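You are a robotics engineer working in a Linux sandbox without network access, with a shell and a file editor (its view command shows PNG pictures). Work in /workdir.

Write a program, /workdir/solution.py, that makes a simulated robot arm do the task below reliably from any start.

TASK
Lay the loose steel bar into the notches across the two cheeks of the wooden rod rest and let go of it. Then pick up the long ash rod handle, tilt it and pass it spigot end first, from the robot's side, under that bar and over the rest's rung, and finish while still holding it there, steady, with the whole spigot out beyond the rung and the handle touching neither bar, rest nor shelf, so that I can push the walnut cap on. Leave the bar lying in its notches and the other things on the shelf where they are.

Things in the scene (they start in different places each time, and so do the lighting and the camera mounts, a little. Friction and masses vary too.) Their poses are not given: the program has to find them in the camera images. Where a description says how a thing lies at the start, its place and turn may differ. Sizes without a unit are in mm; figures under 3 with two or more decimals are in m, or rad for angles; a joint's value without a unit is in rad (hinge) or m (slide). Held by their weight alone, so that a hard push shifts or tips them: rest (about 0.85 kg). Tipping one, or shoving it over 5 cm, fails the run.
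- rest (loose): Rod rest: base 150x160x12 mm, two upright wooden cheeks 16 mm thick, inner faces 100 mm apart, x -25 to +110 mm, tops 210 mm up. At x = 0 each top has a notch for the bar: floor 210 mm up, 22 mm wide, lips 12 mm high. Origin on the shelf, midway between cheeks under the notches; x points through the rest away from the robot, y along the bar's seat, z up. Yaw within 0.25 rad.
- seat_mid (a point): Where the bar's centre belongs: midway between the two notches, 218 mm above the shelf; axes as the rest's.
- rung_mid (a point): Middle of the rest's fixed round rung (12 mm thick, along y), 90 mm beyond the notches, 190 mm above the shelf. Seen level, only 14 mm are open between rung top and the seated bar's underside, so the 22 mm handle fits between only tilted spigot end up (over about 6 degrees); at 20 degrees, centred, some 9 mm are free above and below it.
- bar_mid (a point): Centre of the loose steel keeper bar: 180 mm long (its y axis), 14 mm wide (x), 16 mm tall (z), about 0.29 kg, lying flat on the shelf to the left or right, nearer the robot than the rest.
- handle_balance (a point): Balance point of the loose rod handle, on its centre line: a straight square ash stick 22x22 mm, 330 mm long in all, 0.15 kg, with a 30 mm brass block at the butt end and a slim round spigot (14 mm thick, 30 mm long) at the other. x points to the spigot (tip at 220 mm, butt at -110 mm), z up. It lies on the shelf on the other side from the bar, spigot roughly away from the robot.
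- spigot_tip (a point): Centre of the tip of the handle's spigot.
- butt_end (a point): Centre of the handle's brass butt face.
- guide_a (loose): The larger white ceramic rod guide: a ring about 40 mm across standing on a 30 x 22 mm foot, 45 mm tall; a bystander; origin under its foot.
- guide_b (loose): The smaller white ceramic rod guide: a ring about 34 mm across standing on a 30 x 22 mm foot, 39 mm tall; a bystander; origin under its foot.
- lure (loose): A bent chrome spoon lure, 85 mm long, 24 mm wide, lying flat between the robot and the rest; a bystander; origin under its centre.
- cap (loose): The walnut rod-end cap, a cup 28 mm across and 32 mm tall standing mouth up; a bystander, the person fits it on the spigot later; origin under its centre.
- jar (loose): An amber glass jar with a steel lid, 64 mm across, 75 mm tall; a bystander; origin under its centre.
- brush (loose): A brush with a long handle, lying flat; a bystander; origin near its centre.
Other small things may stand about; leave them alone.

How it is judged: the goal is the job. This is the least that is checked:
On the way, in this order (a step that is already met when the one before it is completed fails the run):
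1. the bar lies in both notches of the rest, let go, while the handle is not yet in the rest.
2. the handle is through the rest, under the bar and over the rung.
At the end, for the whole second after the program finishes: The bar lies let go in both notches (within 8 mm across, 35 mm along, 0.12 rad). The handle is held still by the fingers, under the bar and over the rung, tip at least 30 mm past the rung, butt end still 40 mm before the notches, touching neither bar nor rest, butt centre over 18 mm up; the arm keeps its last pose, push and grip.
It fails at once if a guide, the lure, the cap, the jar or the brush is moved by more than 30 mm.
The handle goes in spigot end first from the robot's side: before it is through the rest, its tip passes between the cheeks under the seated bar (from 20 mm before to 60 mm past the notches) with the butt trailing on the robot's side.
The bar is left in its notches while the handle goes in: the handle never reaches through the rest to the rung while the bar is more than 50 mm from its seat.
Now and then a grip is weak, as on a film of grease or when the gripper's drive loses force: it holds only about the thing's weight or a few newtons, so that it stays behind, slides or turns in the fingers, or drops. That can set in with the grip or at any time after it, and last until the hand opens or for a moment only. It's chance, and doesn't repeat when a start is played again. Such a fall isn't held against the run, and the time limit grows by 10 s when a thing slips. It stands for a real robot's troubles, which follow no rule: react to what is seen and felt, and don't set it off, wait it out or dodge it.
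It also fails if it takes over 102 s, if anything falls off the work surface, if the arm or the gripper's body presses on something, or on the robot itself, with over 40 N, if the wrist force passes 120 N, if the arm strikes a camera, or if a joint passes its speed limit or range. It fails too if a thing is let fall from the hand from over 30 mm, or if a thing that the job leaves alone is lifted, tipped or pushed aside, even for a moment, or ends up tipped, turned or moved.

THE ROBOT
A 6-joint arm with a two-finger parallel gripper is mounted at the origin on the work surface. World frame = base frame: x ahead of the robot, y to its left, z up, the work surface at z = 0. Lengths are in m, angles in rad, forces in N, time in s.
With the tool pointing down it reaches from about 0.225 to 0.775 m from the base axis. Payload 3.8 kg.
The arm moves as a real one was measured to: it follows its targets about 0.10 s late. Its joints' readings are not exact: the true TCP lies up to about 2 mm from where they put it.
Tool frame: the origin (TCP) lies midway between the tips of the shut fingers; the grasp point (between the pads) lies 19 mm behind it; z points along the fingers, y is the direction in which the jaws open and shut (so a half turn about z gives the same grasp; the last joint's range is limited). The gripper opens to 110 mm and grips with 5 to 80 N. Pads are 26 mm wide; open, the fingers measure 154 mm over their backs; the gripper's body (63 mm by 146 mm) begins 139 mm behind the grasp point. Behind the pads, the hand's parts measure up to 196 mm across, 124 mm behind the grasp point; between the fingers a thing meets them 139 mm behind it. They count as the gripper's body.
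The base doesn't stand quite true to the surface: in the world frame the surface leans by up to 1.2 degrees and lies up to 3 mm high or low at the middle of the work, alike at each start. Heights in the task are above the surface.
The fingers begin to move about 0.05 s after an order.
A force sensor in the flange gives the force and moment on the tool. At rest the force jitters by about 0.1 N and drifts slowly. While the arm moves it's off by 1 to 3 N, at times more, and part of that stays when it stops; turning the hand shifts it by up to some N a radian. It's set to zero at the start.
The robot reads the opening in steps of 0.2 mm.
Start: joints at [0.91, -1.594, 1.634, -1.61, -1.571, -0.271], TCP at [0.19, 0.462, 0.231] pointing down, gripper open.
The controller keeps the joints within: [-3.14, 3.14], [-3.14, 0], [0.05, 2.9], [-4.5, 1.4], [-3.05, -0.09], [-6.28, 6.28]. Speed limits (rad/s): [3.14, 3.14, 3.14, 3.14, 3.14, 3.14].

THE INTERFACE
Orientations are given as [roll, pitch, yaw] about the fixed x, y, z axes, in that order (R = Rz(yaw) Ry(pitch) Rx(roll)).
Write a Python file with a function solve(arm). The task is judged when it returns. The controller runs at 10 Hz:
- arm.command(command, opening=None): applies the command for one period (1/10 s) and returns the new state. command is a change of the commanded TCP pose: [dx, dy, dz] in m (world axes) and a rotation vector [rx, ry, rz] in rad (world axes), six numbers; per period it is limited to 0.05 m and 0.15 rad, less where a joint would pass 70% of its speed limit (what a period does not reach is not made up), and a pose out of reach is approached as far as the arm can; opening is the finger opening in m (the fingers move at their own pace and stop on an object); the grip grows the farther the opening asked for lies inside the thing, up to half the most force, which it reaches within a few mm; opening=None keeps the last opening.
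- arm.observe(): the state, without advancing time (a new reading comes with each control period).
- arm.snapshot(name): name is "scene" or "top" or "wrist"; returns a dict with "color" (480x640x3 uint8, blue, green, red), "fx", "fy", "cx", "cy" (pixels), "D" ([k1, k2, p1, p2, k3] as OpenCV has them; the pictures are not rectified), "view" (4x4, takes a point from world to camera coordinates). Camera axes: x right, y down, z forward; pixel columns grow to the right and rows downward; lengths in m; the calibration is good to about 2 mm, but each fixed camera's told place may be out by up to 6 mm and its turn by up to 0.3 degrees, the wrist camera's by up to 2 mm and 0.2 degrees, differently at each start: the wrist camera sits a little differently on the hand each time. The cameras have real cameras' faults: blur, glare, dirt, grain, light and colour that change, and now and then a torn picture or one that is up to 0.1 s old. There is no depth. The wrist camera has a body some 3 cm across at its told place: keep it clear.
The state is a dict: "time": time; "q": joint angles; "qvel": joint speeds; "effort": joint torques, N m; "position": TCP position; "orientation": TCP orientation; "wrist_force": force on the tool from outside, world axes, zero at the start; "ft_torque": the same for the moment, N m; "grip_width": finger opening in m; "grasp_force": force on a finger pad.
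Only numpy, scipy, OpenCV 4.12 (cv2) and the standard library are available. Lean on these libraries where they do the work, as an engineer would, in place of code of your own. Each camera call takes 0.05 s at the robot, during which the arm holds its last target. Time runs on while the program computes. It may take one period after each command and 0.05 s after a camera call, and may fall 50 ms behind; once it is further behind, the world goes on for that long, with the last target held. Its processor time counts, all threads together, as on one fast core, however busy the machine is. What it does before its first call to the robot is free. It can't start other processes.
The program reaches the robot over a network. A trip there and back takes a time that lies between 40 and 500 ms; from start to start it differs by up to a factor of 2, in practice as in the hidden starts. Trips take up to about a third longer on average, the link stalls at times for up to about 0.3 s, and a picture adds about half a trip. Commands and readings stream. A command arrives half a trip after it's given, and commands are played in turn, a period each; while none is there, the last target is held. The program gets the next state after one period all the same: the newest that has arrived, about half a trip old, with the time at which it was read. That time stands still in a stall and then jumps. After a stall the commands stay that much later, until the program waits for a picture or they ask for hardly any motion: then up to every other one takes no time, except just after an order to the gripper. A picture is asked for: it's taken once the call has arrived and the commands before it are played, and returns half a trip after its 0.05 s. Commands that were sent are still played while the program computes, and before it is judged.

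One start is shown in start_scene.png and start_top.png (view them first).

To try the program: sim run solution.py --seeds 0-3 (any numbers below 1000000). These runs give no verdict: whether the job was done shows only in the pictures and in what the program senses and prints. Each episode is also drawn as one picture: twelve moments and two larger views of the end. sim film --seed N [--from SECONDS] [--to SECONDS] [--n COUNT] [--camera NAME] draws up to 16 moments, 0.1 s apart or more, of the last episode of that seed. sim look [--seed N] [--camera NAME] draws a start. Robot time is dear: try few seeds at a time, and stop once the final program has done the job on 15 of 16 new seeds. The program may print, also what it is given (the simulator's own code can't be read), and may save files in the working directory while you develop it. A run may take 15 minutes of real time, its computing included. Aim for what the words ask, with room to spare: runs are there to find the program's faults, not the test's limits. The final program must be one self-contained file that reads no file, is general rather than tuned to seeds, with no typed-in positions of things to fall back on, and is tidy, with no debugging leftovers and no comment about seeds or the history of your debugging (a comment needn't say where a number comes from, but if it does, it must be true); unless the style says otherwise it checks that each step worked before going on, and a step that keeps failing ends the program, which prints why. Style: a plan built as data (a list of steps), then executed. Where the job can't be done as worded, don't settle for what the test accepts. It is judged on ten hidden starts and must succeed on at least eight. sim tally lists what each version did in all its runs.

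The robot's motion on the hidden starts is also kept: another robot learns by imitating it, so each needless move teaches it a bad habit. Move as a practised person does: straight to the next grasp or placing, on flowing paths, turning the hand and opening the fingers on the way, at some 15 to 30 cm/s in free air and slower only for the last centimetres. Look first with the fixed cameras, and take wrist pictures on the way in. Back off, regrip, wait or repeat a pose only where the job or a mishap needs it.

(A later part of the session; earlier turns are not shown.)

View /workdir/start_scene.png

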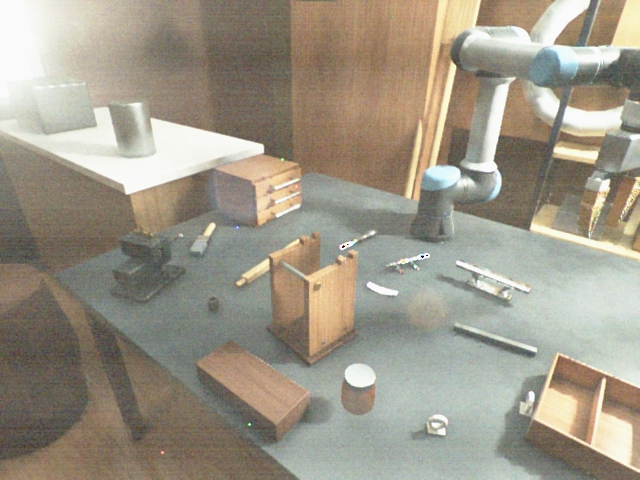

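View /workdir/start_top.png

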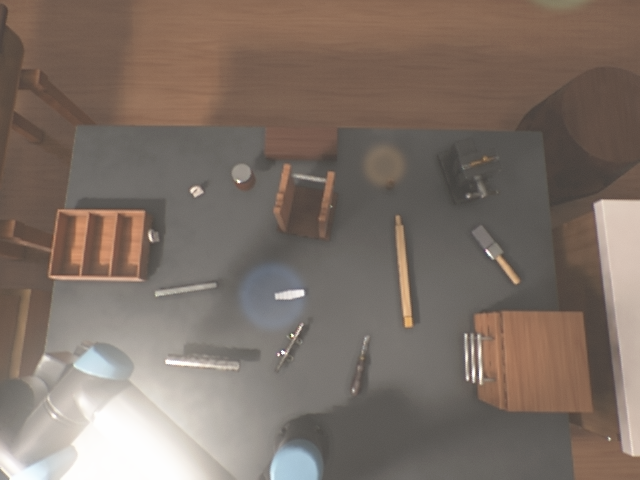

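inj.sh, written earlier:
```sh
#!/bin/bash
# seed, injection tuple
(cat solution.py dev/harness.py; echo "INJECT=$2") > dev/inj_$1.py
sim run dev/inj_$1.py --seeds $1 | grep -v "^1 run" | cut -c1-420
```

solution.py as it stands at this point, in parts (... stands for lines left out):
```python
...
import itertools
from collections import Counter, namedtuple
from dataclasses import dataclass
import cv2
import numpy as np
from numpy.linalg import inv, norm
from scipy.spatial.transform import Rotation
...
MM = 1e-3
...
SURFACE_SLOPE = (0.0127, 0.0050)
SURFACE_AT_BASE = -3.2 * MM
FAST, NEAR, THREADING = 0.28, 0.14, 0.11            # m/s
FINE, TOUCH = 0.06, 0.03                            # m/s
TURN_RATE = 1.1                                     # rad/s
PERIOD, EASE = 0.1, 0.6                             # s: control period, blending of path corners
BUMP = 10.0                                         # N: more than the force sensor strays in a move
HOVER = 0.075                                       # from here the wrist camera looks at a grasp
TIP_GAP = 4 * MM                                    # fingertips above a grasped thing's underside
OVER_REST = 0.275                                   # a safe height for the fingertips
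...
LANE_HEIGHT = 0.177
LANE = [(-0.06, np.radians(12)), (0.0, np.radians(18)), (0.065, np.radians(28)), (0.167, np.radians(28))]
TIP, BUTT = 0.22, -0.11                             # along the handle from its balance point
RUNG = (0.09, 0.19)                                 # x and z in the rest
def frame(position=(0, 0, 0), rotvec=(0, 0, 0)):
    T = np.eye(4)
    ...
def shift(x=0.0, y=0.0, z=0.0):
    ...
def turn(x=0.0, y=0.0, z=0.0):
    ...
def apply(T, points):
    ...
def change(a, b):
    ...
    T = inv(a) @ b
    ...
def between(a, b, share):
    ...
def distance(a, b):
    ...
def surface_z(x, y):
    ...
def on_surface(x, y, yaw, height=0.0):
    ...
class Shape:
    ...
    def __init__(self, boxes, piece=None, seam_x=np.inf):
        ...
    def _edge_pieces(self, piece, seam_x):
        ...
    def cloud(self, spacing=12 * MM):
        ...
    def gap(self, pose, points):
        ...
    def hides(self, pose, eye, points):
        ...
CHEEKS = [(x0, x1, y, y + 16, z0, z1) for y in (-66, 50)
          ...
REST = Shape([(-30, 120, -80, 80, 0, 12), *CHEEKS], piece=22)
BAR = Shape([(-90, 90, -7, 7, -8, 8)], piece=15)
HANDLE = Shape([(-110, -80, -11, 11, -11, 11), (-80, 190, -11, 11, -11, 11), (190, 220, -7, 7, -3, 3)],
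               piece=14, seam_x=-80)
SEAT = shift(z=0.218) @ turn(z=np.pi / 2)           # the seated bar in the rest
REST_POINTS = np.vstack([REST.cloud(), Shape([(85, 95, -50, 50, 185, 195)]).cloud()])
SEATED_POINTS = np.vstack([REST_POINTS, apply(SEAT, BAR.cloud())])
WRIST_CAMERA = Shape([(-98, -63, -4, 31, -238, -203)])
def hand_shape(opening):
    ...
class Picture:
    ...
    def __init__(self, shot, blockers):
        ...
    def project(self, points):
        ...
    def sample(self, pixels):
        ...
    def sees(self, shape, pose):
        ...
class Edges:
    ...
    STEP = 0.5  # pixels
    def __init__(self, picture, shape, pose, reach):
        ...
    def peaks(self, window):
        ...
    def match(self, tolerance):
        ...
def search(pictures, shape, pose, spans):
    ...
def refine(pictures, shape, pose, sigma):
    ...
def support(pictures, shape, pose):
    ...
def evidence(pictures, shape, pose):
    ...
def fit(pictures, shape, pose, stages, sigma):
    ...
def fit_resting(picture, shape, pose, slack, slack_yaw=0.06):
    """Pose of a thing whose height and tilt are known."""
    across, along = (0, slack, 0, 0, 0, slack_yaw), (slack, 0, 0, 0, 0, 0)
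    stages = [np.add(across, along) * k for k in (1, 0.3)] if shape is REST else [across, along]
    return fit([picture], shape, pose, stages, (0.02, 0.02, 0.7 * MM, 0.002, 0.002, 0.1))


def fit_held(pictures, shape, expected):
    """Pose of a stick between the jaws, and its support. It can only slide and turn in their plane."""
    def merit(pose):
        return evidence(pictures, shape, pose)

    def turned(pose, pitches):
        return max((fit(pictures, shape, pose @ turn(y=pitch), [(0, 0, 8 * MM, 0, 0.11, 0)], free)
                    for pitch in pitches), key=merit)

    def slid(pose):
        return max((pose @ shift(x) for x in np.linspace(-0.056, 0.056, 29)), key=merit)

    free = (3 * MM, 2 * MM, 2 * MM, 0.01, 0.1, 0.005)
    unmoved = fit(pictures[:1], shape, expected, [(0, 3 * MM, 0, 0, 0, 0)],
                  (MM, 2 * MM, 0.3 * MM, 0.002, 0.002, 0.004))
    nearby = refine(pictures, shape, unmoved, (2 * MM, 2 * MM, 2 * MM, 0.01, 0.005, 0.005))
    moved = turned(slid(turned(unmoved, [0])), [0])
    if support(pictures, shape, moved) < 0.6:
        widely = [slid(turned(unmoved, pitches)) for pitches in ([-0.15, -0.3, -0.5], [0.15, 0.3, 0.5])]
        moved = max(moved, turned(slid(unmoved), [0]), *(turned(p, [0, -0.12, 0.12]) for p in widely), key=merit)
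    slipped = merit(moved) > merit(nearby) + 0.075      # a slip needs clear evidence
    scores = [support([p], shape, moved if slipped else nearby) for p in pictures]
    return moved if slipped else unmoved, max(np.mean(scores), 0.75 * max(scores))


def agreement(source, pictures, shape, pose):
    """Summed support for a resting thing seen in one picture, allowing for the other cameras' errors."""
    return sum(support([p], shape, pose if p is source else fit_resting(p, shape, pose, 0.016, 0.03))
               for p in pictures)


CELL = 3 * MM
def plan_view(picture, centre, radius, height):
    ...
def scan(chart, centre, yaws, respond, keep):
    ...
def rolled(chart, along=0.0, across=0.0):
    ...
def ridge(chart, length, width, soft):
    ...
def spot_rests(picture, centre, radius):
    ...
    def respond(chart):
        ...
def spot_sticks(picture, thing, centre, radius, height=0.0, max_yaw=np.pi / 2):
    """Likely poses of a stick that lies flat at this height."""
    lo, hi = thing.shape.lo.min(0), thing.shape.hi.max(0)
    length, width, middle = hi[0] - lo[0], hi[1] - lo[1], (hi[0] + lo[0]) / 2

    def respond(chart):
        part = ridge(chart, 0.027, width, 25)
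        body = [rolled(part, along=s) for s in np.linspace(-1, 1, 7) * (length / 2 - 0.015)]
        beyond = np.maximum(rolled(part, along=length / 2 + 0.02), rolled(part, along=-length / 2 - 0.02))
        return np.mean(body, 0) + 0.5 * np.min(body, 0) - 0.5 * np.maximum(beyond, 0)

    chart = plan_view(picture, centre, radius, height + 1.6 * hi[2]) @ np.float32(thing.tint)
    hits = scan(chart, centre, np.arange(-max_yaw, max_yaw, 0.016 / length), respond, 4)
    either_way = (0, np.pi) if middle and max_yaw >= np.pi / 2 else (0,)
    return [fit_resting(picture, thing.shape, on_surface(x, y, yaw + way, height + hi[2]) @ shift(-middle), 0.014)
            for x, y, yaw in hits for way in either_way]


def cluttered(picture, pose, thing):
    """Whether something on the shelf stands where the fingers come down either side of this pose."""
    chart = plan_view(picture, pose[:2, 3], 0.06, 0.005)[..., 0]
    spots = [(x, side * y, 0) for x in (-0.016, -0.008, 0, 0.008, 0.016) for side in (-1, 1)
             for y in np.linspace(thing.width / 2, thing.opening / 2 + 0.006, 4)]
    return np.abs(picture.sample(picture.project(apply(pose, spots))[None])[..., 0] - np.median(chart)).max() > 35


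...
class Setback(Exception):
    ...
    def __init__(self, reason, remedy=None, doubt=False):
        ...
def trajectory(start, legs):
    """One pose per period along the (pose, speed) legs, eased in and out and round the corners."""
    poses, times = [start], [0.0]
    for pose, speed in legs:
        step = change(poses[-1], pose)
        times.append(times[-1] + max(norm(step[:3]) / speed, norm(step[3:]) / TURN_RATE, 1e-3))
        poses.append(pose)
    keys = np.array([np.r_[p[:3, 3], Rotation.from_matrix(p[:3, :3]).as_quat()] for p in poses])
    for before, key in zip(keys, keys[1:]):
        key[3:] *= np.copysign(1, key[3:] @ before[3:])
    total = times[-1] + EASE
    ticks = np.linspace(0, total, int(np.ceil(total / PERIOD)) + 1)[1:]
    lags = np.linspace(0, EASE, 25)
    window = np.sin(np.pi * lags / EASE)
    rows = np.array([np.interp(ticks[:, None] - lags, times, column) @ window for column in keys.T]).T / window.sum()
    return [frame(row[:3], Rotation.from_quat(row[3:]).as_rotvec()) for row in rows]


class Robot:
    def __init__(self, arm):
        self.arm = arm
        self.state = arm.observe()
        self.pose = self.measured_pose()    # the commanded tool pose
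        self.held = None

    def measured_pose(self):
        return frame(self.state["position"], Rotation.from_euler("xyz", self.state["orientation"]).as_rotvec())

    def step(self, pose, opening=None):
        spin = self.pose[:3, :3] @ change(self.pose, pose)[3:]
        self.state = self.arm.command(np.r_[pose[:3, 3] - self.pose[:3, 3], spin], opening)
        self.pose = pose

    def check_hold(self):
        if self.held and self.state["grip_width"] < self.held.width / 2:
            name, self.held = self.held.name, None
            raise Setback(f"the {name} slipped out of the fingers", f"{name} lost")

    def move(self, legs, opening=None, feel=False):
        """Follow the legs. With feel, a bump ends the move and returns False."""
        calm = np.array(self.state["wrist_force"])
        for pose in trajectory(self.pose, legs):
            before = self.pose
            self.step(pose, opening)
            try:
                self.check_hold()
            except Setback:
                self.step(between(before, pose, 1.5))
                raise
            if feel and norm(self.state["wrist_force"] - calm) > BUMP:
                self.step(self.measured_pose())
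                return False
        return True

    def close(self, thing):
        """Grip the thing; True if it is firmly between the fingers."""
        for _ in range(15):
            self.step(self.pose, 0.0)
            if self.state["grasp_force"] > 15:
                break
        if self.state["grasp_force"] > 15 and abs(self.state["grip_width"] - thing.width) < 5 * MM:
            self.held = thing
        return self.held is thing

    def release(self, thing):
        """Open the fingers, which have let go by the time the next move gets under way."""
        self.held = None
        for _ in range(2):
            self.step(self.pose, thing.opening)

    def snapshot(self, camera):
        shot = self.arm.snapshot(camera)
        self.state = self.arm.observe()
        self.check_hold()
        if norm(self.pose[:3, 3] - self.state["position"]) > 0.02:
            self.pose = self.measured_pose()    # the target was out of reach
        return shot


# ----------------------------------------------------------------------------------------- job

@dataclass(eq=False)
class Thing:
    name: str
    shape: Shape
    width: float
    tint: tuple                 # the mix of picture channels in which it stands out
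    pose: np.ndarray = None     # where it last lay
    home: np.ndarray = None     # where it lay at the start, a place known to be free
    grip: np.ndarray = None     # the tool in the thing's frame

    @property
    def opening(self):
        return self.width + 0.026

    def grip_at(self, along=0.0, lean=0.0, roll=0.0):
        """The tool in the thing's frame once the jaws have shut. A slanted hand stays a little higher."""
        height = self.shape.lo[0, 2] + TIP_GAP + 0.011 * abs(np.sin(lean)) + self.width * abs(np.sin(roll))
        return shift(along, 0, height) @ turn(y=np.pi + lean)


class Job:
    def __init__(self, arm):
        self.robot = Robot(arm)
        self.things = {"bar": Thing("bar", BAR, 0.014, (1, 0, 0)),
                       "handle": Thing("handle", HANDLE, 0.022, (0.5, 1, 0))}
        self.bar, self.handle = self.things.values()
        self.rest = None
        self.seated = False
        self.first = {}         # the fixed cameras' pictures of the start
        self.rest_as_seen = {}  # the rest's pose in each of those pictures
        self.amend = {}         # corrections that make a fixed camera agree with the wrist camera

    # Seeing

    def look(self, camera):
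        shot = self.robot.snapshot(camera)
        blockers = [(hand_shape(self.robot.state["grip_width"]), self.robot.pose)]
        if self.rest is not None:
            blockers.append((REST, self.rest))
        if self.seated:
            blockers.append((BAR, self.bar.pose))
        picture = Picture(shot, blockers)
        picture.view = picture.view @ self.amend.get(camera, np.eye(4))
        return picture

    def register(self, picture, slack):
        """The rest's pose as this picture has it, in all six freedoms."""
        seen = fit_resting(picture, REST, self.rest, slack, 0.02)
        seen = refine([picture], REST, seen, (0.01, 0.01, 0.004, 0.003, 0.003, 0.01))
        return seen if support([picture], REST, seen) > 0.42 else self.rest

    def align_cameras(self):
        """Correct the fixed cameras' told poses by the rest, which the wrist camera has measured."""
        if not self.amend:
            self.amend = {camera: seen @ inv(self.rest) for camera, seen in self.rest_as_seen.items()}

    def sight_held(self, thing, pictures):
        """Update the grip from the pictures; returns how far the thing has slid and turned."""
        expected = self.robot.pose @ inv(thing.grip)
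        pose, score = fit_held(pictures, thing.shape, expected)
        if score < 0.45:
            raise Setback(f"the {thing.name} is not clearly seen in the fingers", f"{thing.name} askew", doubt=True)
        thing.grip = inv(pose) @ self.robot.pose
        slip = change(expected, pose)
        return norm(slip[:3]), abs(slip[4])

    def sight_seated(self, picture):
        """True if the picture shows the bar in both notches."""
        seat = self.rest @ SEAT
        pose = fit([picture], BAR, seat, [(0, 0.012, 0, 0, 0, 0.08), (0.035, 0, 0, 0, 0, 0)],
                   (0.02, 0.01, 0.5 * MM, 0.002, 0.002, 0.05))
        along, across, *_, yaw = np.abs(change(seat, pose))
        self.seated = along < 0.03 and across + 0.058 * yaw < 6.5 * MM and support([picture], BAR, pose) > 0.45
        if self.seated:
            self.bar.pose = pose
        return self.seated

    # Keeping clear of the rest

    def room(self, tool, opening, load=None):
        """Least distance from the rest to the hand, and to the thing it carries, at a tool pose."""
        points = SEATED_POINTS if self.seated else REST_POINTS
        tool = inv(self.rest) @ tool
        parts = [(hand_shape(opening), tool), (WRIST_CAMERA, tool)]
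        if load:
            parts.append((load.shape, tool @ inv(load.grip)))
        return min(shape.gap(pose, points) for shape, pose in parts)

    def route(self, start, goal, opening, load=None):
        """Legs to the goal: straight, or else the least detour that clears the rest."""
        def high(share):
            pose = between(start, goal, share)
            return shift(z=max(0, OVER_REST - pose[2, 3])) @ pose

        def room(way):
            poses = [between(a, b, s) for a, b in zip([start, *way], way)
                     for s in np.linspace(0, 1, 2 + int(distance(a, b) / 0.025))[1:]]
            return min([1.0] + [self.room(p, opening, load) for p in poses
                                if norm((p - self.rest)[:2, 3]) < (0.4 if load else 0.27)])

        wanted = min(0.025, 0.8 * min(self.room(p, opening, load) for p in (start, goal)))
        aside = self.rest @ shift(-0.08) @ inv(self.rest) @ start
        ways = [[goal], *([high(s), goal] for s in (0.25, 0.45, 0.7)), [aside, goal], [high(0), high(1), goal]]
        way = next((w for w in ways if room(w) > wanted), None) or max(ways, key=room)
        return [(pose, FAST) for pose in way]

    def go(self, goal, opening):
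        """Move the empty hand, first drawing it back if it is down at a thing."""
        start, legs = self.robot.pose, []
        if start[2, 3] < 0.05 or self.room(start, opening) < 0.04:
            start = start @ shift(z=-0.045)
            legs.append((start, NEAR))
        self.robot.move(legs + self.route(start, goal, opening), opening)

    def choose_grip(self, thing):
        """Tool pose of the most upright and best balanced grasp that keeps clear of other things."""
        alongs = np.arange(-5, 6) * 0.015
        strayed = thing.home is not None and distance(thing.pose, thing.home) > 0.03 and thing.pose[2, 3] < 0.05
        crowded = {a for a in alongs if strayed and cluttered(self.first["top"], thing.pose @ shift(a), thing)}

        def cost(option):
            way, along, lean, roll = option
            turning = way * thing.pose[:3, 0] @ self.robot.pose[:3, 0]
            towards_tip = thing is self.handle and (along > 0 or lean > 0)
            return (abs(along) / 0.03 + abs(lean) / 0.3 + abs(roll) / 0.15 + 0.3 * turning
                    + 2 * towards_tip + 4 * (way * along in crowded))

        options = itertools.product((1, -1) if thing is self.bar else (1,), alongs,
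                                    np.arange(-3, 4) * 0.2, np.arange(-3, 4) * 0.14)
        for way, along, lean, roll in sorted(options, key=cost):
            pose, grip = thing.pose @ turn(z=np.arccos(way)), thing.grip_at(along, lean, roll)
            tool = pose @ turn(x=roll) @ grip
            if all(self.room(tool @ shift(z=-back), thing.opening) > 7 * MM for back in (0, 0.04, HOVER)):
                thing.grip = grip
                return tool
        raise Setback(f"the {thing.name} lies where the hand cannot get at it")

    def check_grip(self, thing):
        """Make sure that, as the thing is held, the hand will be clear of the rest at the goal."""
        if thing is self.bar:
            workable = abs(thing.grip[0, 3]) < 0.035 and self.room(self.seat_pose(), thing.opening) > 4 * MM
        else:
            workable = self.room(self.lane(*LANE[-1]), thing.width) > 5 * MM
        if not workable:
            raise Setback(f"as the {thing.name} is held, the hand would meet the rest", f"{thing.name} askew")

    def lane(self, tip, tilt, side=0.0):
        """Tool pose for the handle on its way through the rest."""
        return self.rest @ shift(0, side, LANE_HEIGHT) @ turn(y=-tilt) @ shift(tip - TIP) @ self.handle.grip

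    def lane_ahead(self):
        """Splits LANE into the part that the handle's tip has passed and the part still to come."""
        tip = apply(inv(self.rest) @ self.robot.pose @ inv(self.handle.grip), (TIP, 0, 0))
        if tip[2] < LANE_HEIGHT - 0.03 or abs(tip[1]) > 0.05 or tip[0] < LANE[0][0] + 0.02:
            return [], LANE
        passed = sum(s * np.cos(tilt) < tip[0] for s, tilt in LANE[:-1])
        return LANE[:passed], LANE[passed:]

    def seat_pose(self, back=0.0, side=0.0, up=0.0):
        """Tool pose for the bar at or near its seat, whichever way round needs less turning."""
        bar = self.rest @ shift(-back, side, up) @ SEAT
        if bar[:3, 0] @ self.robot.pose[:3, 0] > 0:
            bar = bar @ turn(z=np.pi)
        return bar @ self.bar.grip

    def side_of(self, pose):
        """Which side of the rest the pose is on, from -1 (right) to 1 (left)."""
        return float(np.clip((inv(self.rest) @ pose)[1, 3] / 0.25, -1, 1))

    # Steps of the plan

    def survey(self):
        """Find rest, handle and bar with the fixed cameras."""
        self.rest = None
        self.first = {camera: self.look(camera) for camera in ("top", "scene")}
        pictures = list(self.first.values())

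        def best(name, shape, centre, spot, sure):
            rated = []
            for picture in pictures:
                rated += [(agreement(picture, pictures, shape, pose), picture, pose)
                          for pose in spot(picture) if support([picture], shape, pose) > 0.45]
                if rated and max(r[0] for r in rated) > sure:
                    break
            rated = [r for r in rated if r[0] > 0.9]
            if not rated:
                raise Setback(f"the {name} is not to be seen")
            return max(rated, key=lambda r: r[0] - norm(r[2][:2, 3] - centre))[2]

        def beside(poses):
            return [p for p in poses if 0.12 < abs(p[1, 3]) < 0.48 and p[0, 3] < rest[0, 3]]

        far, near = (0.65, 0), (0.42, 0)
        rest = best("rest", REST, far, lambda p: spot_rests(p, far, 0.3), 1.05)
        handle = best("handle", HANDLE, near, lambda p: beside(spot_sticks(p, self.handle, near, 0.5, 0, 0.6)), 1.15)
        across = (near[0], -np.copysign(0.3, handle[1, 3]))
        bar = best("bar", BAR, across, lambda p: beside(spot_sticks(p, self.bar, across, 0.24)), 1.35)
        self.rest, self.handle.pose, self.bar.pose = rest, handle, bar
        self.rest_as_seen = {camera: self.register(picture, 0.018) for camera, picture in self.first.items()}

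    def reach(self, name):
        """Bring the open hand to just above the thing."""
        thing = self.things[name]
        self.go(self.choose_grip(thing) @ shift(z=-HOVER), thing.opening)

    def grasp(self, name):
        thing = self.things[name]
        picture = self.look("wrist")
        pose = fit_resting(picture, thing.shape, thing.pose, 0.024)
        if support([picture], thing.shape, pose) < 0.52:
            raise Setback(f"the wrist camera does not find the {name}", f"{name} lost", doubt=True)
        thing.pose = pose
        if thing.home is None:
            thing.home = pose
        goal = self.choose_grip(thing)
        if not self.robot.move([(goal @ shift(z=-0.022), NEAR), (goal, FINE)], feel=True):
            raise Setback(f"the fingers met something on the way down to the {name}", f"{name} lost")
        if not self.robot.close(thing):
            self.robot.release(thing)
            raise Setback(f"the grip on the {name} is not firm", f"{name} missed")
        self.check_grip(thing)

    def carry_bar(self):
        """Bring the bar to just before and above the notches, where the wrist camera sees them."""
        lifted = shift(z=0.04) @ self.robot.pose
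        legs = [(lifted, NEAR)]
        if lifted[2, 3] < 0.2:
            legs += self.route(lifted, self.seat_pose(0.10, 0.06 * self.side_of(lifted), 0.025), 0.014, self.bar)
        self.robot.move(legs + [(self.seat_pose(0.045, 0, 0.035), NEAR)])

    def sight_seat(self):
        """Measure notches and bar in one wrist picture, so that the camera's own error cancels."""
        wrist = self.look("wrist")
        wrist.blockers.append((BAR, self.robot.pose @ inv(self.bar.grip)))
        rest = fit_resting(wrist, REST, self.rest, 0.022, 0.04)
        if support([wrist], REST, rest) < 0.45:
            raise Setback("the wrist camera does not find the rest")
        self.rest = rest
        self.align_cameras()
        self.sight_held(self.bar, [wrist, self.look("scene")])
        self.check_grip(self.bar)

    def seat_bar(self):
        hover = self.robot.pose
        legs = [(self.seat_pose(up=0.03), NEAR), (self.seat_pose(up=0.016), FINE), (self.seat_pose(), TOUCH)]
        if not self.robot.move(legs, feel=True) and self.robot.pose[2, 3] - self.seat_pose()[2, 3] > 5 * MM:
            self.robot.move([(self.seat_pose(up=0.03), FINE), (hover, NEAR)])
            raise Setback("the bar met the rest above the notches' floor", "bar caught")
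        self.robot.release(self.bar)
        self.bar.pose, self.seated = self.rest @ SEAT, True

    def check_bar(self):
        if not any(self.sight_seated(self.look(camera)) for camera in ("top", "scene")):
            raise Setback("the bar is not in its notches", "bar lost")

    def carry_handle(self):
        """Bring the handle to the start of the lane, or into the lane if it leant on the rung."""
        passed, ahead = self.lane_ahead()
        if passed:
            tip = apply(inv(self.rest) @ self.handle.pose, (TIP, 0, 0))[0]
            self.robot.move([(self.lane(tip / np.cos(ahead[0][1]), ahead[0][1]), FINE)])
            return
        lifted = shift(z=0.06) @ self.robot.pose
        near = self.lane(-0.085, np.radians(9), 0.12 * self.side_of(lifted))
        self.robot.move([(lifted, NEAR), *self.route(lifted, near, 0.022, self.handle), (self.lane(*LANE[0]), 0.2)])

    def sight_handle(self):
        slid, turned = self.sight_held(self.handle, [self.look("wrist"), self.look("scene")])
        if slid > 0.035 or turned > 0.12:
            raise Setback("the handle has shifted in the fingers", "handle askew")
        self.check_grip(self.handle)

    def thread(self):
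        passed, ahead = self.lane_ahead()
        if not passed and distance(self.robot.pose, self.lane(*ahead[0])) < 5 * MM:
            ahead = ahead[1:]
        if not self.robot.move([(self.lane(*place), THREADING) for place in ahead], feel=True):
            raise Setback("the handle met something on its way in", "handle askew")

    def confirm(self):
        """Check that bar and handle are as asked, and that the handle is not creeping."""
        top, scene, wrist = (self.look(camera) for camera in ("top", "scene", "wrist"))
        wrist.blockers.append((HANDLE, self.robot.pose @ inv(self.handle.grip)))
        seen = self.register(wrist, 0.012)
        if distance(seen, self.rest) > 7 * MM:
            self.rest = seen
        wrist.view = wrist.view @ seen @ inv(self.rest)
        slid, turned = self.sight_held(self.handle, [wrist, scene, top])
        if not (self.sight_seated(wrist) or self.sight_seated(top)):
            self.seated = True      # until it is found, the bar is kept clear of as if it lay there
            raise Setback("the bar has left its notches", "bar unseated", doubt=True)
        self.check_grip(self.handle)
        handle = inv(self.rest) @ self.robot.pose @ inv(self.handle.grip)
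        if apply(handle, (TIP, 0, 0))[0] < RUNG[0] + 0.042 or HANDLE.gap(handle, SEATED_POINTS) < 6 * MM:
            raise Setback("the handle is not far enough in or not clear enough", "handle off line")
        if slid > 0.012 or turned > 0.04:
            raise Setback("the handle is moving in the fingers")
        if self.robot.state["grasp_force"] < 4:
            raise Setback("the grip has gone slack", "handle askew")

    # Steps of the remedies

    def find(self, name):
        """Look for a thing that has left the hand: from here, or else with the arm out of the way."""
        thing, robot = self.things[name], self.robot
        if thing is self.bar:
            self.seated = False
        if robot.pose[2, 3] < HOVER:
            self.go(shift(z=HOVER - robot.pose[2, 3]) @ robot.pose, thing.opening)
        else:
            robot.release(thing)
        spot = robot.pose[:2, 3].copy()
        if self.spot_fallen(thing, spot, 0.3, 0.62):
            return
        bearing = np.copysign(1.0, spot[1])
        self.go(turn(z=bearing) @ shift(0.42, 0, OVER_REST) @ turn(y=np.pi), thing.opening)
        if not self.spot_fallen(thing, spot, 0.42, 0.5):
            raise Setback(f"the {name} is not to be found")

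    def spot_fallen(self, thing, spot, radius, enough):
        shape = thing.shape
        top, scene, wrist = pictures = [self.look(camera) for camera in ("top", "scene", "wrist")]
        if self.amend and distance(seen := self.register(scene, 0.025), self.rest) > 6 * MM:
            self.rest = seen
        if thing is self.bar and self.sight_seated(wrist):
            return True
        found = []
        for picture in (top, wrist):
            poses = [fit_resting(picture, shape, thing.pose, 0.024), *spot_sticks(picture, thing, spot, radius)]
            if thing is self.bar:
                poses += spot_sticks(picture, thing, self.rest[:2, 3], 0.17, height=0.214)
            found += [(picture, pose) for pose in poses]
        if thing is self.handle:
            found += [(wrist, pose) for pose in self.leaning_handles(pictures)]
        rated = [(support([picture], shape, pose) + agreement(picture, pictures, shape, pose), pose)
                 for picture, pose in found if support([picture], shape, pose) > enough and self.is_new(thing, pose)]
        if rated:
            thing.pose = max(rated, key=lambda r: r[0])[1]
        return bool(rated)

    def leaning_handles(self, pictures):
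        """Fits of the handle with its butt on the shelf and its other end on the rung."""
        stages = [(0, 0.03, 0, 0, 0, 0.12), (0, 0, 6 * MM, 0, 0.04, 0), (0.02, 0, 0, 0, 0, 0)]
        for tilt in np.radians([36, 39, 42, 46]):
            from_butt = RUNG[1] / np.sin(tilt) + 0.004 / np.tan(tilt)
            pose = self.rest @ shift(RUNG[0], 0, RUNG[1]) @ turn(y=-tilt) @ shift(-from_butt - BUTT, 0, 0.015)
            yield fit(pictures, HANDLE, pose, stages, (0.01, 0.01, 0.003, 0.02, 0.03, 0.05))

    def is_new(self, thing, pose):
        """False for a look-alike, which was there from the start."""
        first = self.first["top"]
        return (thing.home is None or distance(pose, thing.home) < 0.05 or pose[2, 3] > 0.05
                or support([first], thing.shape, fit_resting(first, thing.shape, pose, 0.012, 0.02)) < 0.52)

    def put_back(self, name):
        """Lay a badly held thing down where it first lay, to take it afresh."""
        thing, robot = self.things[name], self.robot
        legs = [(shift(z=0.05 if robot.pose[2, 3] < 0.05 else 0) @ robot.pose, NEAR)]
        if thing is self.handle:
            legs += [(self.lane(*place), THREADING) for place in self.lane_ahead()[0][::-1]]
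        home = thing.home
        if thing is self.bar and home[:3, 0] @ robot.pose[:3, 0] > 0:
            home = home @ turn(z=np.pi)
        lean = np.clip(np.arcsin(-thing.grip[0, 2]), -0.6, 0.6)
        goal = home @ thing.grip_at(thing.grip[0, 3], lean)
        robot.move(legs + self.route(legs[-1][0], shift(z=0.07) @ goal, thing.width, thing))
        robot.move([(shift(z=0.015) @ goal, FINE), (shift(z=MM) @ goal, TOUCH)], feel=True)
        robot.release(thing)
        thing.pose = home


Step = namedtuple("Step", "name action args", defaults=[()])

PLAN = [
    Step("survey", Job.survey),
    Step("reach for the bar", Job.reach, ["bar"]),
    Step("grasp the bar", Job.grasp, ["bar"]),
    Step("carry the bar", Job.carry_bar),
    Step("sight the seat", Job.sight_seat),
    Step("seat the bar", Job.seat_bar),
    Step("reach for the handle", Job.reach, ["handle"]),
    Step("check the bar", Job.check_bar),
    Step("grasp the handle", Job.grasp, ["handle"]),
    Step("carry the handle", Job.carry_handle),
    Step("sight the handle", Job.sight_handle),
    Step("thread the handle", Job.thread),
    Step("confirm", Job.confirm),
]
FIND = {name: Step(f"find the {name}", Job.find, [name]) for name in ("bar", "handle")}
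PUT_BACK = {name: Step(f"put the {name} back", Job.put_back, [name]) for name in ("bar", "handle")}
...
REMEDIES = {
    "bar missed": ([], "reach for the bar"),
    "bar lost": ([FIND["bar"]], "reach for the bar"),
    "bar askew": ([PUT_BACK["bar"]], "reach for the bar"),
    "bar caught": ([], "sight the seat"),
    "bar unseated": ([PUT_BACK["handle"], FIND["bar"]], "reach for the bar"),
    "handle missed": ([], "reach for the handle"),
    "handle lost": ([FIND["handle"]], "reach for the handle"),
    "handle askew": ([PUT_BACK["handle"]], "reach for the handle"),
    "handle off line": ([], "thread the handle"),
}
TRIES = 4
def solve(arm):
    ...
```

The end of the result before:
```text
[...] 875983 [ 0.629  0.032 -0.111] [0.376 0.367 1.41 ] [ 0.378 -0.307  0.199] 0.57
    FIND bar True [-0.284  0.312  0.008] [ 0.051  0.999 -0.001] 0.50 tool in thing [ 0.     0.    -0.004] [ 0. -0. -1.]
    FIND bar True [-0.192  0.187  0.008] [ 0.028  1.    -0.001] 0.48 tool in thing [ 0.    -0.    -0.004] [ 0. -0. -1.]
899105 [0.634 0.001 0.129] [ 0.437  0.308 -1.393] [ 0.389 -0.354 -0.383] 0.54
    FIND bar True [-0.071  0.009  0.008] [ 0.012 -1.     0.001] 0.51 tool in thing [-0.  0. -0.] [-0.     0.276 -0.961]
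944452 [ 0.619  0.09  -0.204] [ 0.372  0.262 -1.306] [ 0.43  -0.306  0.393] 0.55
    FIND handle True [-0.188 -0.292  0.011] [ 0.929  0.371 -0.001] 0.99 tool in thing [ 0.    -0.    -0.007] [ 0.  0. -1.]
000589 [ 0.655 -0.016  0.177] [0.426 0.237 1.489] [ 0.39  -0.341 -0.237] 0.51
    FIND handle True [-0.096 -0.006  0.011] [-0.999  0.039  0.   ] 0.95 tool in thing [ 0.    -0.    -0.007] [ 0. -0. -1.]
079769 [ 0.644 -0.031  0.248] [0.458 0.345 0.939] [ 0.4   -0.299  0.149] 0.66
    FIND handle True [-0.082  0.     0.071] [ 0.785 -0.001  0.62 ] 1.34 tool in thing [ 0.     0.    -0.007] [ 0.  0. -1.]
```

```bash
cd /workdir; python3 - <<'E'
s=open('solution.py').read()
def rep(a,b,new):
    global s
    i=s.index(a); j=s.index(b,i); s=s[:i]+new+s[j:]
def sub(a,b):
    global s
    assert s.count(a)==1,a
    s=s.replace(a,b)
rep('def agreement(','CELL = ','''def agreement(measure, source, pictures, shape, pose):
    """A measure summed over all pictures for a thing found in one, allowing for the cameras' errors."""
    return sum(measure([p], shape, pose if p is source else fit_resting(p, shape, pose, 0.016, 0.03))
               for p in pictures)


''')
sub('rated += [(agreement(picture,','rated += [(agreement(support, picture,')
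sub('''        rated = [(support([picture], shape, pose) + agreement(picture, pictures, shape, pose), pose)
''','''        rated = [(agreement(evidence, picture, pictures, shape, pose), pose)
''')
sub('''        thing.pose = pose
        if thing.home is None:
''','''        thing.pose = pose
        if thing is self.handle and thing.strayed:
            reverse = fit_resting(picture, HANDLE, pose @ shift(TIP + BUTT) @ turn(z=np.pi), 0.024)
            if evidence([picture], HANDLE, reverse) > evidence([picture], HANDLE, pose):
                thing.pose = reverse
                raise Setback("the handle lies the other way round", "handle missed")
        if thing.home is None:
''')
sub('''        strayed = thing.home is not None and distance(thing.pose, thing.home) > 0.03 and thing.pose[2, 3] < 0.05
        crowded = {a for a in alongs if strayed and cluttered(self.first["top"], thing.pose @ shift(a), thing)}
''','''        crowded = {a for a in alongs if thing.strayed and thing.pose[2, 3] < 0.05
                   and cluttered(self.first["top"], thing.pose @ shift(a), thing)}
''')
sub('''    def grip_at(''','''    @property
    def strayed(self):
        return self.home is not None and distance(self.pose, self.home) > 0.03

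    def grip_at(''')
open('solution.py','w').write(s)
E
export OPENBLAS_NUM_THREADS=1; python3 dev/t9.py | grep FIND
python3 - <<'E'
import sys,pickle,glob; sys.path.insert(0,'.')
from solution import *
for f in sorted(glob.glob('data/r_*')):
    log,p,i=pickle.load(open(f,'rb'))
    for t,n,d,T,s in p:
        if t=='grasp the handle':
            pic=Picture(d,[(hand_shape(.048),T),(REST,i['rest'])]); P=fit_resting(pic,HANDLE,T@shift(z=HOVER)@inv(shift(z=-.007)@turn(y=np.pi)),.024); Q=fit_resting(pic,HANDLE,P@shift(.11)@turn(z=np.pi),.024)
            print(f[-10:-4],'%.2f %.2f  sup %.2f'%(evidence([pic],HANDLE,P),evidence([pic],HANDLE,Q),support([pic],HANDLE,P)))
E
```

```text
    FIND bar True [-0.291  0.283  0.008] [ 0.649 -0.76   0.001] 0.53 tool in thing [-0.    -0.    -0.004] [-0. -0. -1.]
    FIND bar True [-0.284  0.312  0.008] [ 0.051  0.999 -0.001] 0.48 tool in thing [-0.     0.    -0.004] [ 0. -0. -1.]
    FIND bar True [-0.192  0.187  0.008] [ 0.028  1.    -0.001] 0.52 tool in thing [ 0.    -0.    -0.004] [ 0. -0. -1.]
    FIND bar True [-0.071  0.009  0.008] [ 0.012 -1.     0.001] 0.46 tool in thing [-0.  0. -0.] [-0.     0.276 -0.961]
    FIND handle True [-0.188 -0.292  0.011] [ 0.929  0.371 -0.001] 1.02 tool in thing [ 0.    -0.    -0.007] [ 0.  0. -1.]
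    FIND handle True [-0.096 -0.006  0.011] [-0.999  0.039  0.   ] 0.95 tool in thing [ 0.    -0.    -0.007] [ 0. -0. -1.]
    FIND handle True [-0.082  0.     0.071] [ 0.785 -0.001  0.62 ] 1.17 tool in thing [ 0.     0.    -0.007] [ 0.  0. -1.]
684494 0.33 0.28  sup 0.80
687644 0.25 0.22  sup 0.71
687771 0.31 0.24  sup 0.71
689097 0.35 0.26  sup 0.75
721414 0.37 0.33  sup 0.83
723974 0.27 0.22  sup 0.72
821188 0.36 0.29  sup 0.81
875983 0.36 0.27  sup 0.79
944452 0.37 0.29  sup 0.81
944452 0.37 0.32  sup 0.81
000589 0.39 0.28  sup 0.79
000589 0.34 0.24  sup 0.81
079769 0.38 0.31  sup 0.83
079769 -0.04 -0.04  sup 0.39
079769 0.35 0.31  sup 0.78
079769 0.34 0.34  sup 0.82
```

```bash
cd /workdir; python3 - <<'E'
s=open('solution.py').read()
def rep(a,b,new):
    global s
    i=s.index(a); j=s.index(b,i); s=s[:i]+new+s[j:]
def sub(a,b):
    global s
    assert s.count(a)==1,a
    s=s.replace(a,b)
rep('        if thing is self.handle and thing.strayed:','        if thing.home is None:','')
rep('    either_way =','\n\ndef cluttered','''    return [fit_resting(picture, thing.shape, on_surface(*hit, height + hi[2]) @ shift(-middle), 0.014) for hit in hits]
''')
sub('"""Likely poses of a stick that lies flat at this height."""','"""Likely poses of a stick that lies flat at this height, its x axis pointing away from the robot."""')
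sub('''    def slid(pose):
        return max((pose @ shift(x) for x in np.linspace(-0.056, 0.056, 29)), key=merit)
''','''    def slid(pose):
        return slide(pictures, shape, pose, 0.056)
''')
sub('''def fit_held(''','''def slide(pictures, shape, pose, span):
    """Best place along its own length for a stick whose ends may be hidden."""
    return max((pose @ shift(x) for x in np.arange(-span, span + MM, 4 * MM)),
               key=lambda trial: evidence(pictures, shape, trial))


def fit_held(''')
sub('''            found += [(picture, pose) for pose in poses]
''','''            found += [(picture, fit_resting(picture, shape, slide([picture], shape, pose, 0.1), 4 * MM, 0.02))
                      for pose in poses if support([picture], shape, pose) > 0.45]
''')
open('solution.py','w').write(s)
E
export OPENBLAS_NUM_THREADS=1; python3 dev/t9.py | grep FIND; mkdir -p data/inj1; 
dev/inj.sh 42 "('seat the bar',1,3,.02)"; dev/inj.sh 46 "('thread the handle',25,3,.028)"; dev/inj.sh 47 "('thread the handle',12,3,.028)"; dev/inj.sh 48 "('seat the bar',8,3,.02)"
```

```text
    FIND bar True [-0.291  0.283  0.008] [ 0.649 -0.76   0.001] 1.36 tool in thing [-0.    -0.    -0.004] [-0. -0. -1.]
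    FIND bar True [-0.284  0.312  0.008] [ 0.051  0.999 -0.001] 1.48 tool in thing [ 0.     0.    -0.004] [ 0.  0. -1.]
    FIND bar True [-0.192  0.187  0.008] [ 0.027  1.    -0.001] 1.28 tool in thing [ 0.     0.    -0.004] [ 0.  0. -1.]
    FIND bar True [-0.071  0.009  0.008] [ 0.012 -1.     0.001] 1.13 tool in thing [ 0.  0. -0.] [-0.     0.276 -0.961]
    FIND handle True [-0.188 -0.292  0.011] [ 0.929  0.371 -0.001] 1.31 tool in thing [-0.    -0.    -0.007] [ 0. -0. -1.]
    FIND handle True [-0.206 -0.002  0.011] [ 0.999 -0.04  -0.   ] 1.26 tool in thing [ 0.     0.    -0.007] [ 0.  0. -1.]
    FIND handle True [-0.082  0.     0.071] [ 0.785 -0.001  0.62 ] 1.52 tool in thing [ 0.     0.    -0.007] [ 0.  0. -1.]
seed 42: ran (20.17 s, 2.4 s of it while the program computed)
  peaks (forces smoothed over 0.04 s; joint_speed as a share of its limit): {'wrist_N': 3.72, 'joint_speed': 0.35}
  printed:
      held [ 0.2  0.2 -0.  -0.  -0.  -0.1] 0.66
    INJECT ('seat the bar', 1, 3, 0.02)
    seat the bar: the bar slipped out of the fingers
    found [563.2   6.   12. ] [ 1.5 -9.9 -0. ] False
    grasp the bar: the wrist camera does not find the bar
    grasp the bar: the wrist camera does not find the bar
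    found [562.6   5.   12. ] [ 1.5 -9.9 -0. ] False
    grasp the bar: the wrist camera does not find the bar
    grasp the bar: the wrist camera does not find the bar
    Stopped: 'grasp the bar' failed 4 times.
       survey 0.0(0.55) reach 0.6(0.03) grasp 2.8(0.06) carry_bar 5.2(0.05) sight_seat 7.8(0.29) seat_bar 8.8(0.02) find 9.7(1.22) reach 11.2(0.11) grasp 13.7(0.04) grasp 14.1(0.04) find 14.5(1.38) reach 15.9(0.06) grasp 17.9(0.02) grasp 18.3(0.03)
    /workdir/data/r_1799217539719.pkl
seed 42 drawn, picture: /workdir/pics/film_51_42.png
seed 46: ran (37.63 s, 1.94 s of it while the program computed)
  peaks (forces smoothed over 0.04 s; joint_speed as a share of its limit): {'wrist_N': 3.68, 'joint_speed': 0.42}
  printed:
      held [-0.3 -0.7 -0.  -0.  -0.  -0. ] 0.70
      held [ 0.2  0.6 -0.  -0.  -0.  -0. ] 0.73
    INJECT ('thread the handle', 25, 3, 0.028)
    confirm: the handle slipped out of the fingers
    found [618.1  51.5  81.7] [ 7.6 -1.9  6.3] True
      held [-6.8 -0.4 -1.7 -0.   1.6 -0.1] 0.68
      held [ 0.1  4.5  0.  -0.  -0.   0. ] 0.72
    Done: the bar is in its notches and the handle is held under it and over the rung.
      tip [147.5   4.7 255.4] gap 13.0 hand 18.8 bar [ 1.1  0.4 -0.1 -0.  -0.   0.2] min grip 0
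       survey 0.0(0.74) reach 0.7(0.05) grasp 4.8(0.06) carry_bar 7.2(0.05) sight_seat 10.1(0.25) seat_bar 11.1(0.03) reach 13.2(0.07) check_bar 15.8(0.03) grasp 16.3(0.07) carry_handle 18.6(0.04) sight_handle 20.8(0.24) thread 21.7(0.04) confirm 24.6(0.01) find 25.0(1.11) reach 26.4(0.03) check_bar 28.4(0.04) grasp 28.8(0.08) carry_handle 31.0(0.04) sight_handle 32.5(0.22) thread 33.3(0.02) confirm 34.8(0.43)
    /workdir/data/r_1799217594385.pkl
seed 46 drawn, picture: /workdir/pics/film_52_46.png
seed 47: ran (45.51 s, 3.74 s of it while the program computed)
  peaks (forces smoothed over 0.04 s; joint_speed as a share of its limit): {'wrist_N': 3.77, 'joint_speed': 0.38}
  printed:
      held [-0. -1. -0. -0. -0. -0.] 0.68
      held [-0.  -1.4 -0.  -0.   0.  -0.1] 0.67
    INJECT ('thread the handle', 12, 3, 0.028)
    thread the handle: the handle slipped out of the fingers
    found [494.2 -19.5  14.1] [ 9.9 -1.7  0.1] True
    carry the handle: the handle slipped out of the fingers
    found [491.2 -18.7  14. ] [ 9.9 -1.7  0.1] True
      held [-3.8 -0.7  1.7 -0.5 -3.9  0.1] 0.72
      held [-0.1  3.2  0.  -0.   0.  -0. ] 0.71
    Done: the bar is in its notches and the handle is held under it and over the rung.
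      tip [147.3   3.1 255.3] gap 13.0 hand 18.4 bar [-0.4  0.1 -0.1  0.  -0.   0.3] min grip 0
       survey 0.0(0.62) reach 0.9(0.03) grasp 2.7(0.06) carry_bar 5.1(0.07) sight_seat 8.3(0.19) seat_bar 9.3(0.03) reach 11.2(0.07) check_bar 13.7(0.03) grasp 14.2(0.06) carry_handle 16.5(0.05) sight_handle 18.9(0.22) thread 19.9(0.03) find 22.1(1.40) reach 23.6(0.03) check_bar 25.6(0.03) grasp 26.1(0.10) carry_handle 28.6(0.03) find 29.5(2.55) reach 31.2(0.03) check_bar 33.7(0.03) grasp 34.1(0.10) carry_handle 36.5
    /workdir/data/r_1799217673127.pkl
seed 47 drawn, picture: /workdir/pics/film_53_47.png
seed 48: ran (46.34 s, 4.28 s of it while the program computed)
  peaks (forces smoothed over 0.04 s; joint_speed as a share of its limit): {'wrist_N': 70.91, 'joint_speed': 0.26}
  printed:
      held [-0.2  0.9 -0.  -0.  -0.  -0.1] 0.62
    INJECT ('seat the bar', 8, 3, 0.02)
    seat the bar: the bar slipped out of the fingers
    found [612.3  32.7 223.4] [-0.2 10.   0.1] True
    check the bar: the bar is not in its notches
    found [641.4  33.2 227.1] [  0.3 -10.   -0. ] False
      held [-0.3  0.3 -0.  -0.  -0.  -0.1] 0.59
      held [ 0.  -0.5 -0.  -0.   0.  -0. ] 0.67
      held [  2.2   1.9  -3.7  -0.  -13.8   0.1] 0.58
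    confirm: the handle is not far enough in or not clear enough
      held [-6.9  2.1  0.4 -0.1  5.7  0.1] 0.60
    confirm: the handle is not far enough in or not clear enough
      held [-0.6  0.3  3.2 -0.1  4.3 -0.1] 0.67
    confirm: the handle is not far enough in or not clear enough
      held [ 0.1 -0.  -0.  -0.  -0.  -0. ] 0.66
    Done: the bar is in its notches and the handle is held under it and over the rung.
      tip [147.5  -0.1 255.5] gap 13.0 hand 15.4 bar [ 0.8 -0.5 -0.1 -0.   0.   0.1] min grip 0
       survey 0.0(0.82) reach 0.5(0.04) grasp 2.5(0.07) carry_bar 4.8(0.13) sight_seat 7.5(0.84) seat_bar 8.3(0.02) find 9.9(0.28) reach 11.2(0.08) check_bar 13.8(0.07) find 14.6(2.03) reach 15.7(0.06) grasp 19.1(0.07) carry_bar 21.3(0.02) sight_seat 22.6(0.25) seat_bar 23.2(0.03) reach 25.2(0.09) check_bar 27.9(0.04) grasp 28.3(0.07) carry_handle 30.4(0.07) sight_handle 33.0(0.25) thread 33.6(0.04) confirm 36.5(1.82
    /workdir/data/r_1799217756000.pkl
seed 48 drawn, picture: /workdir/pics/film_54_48.png
```

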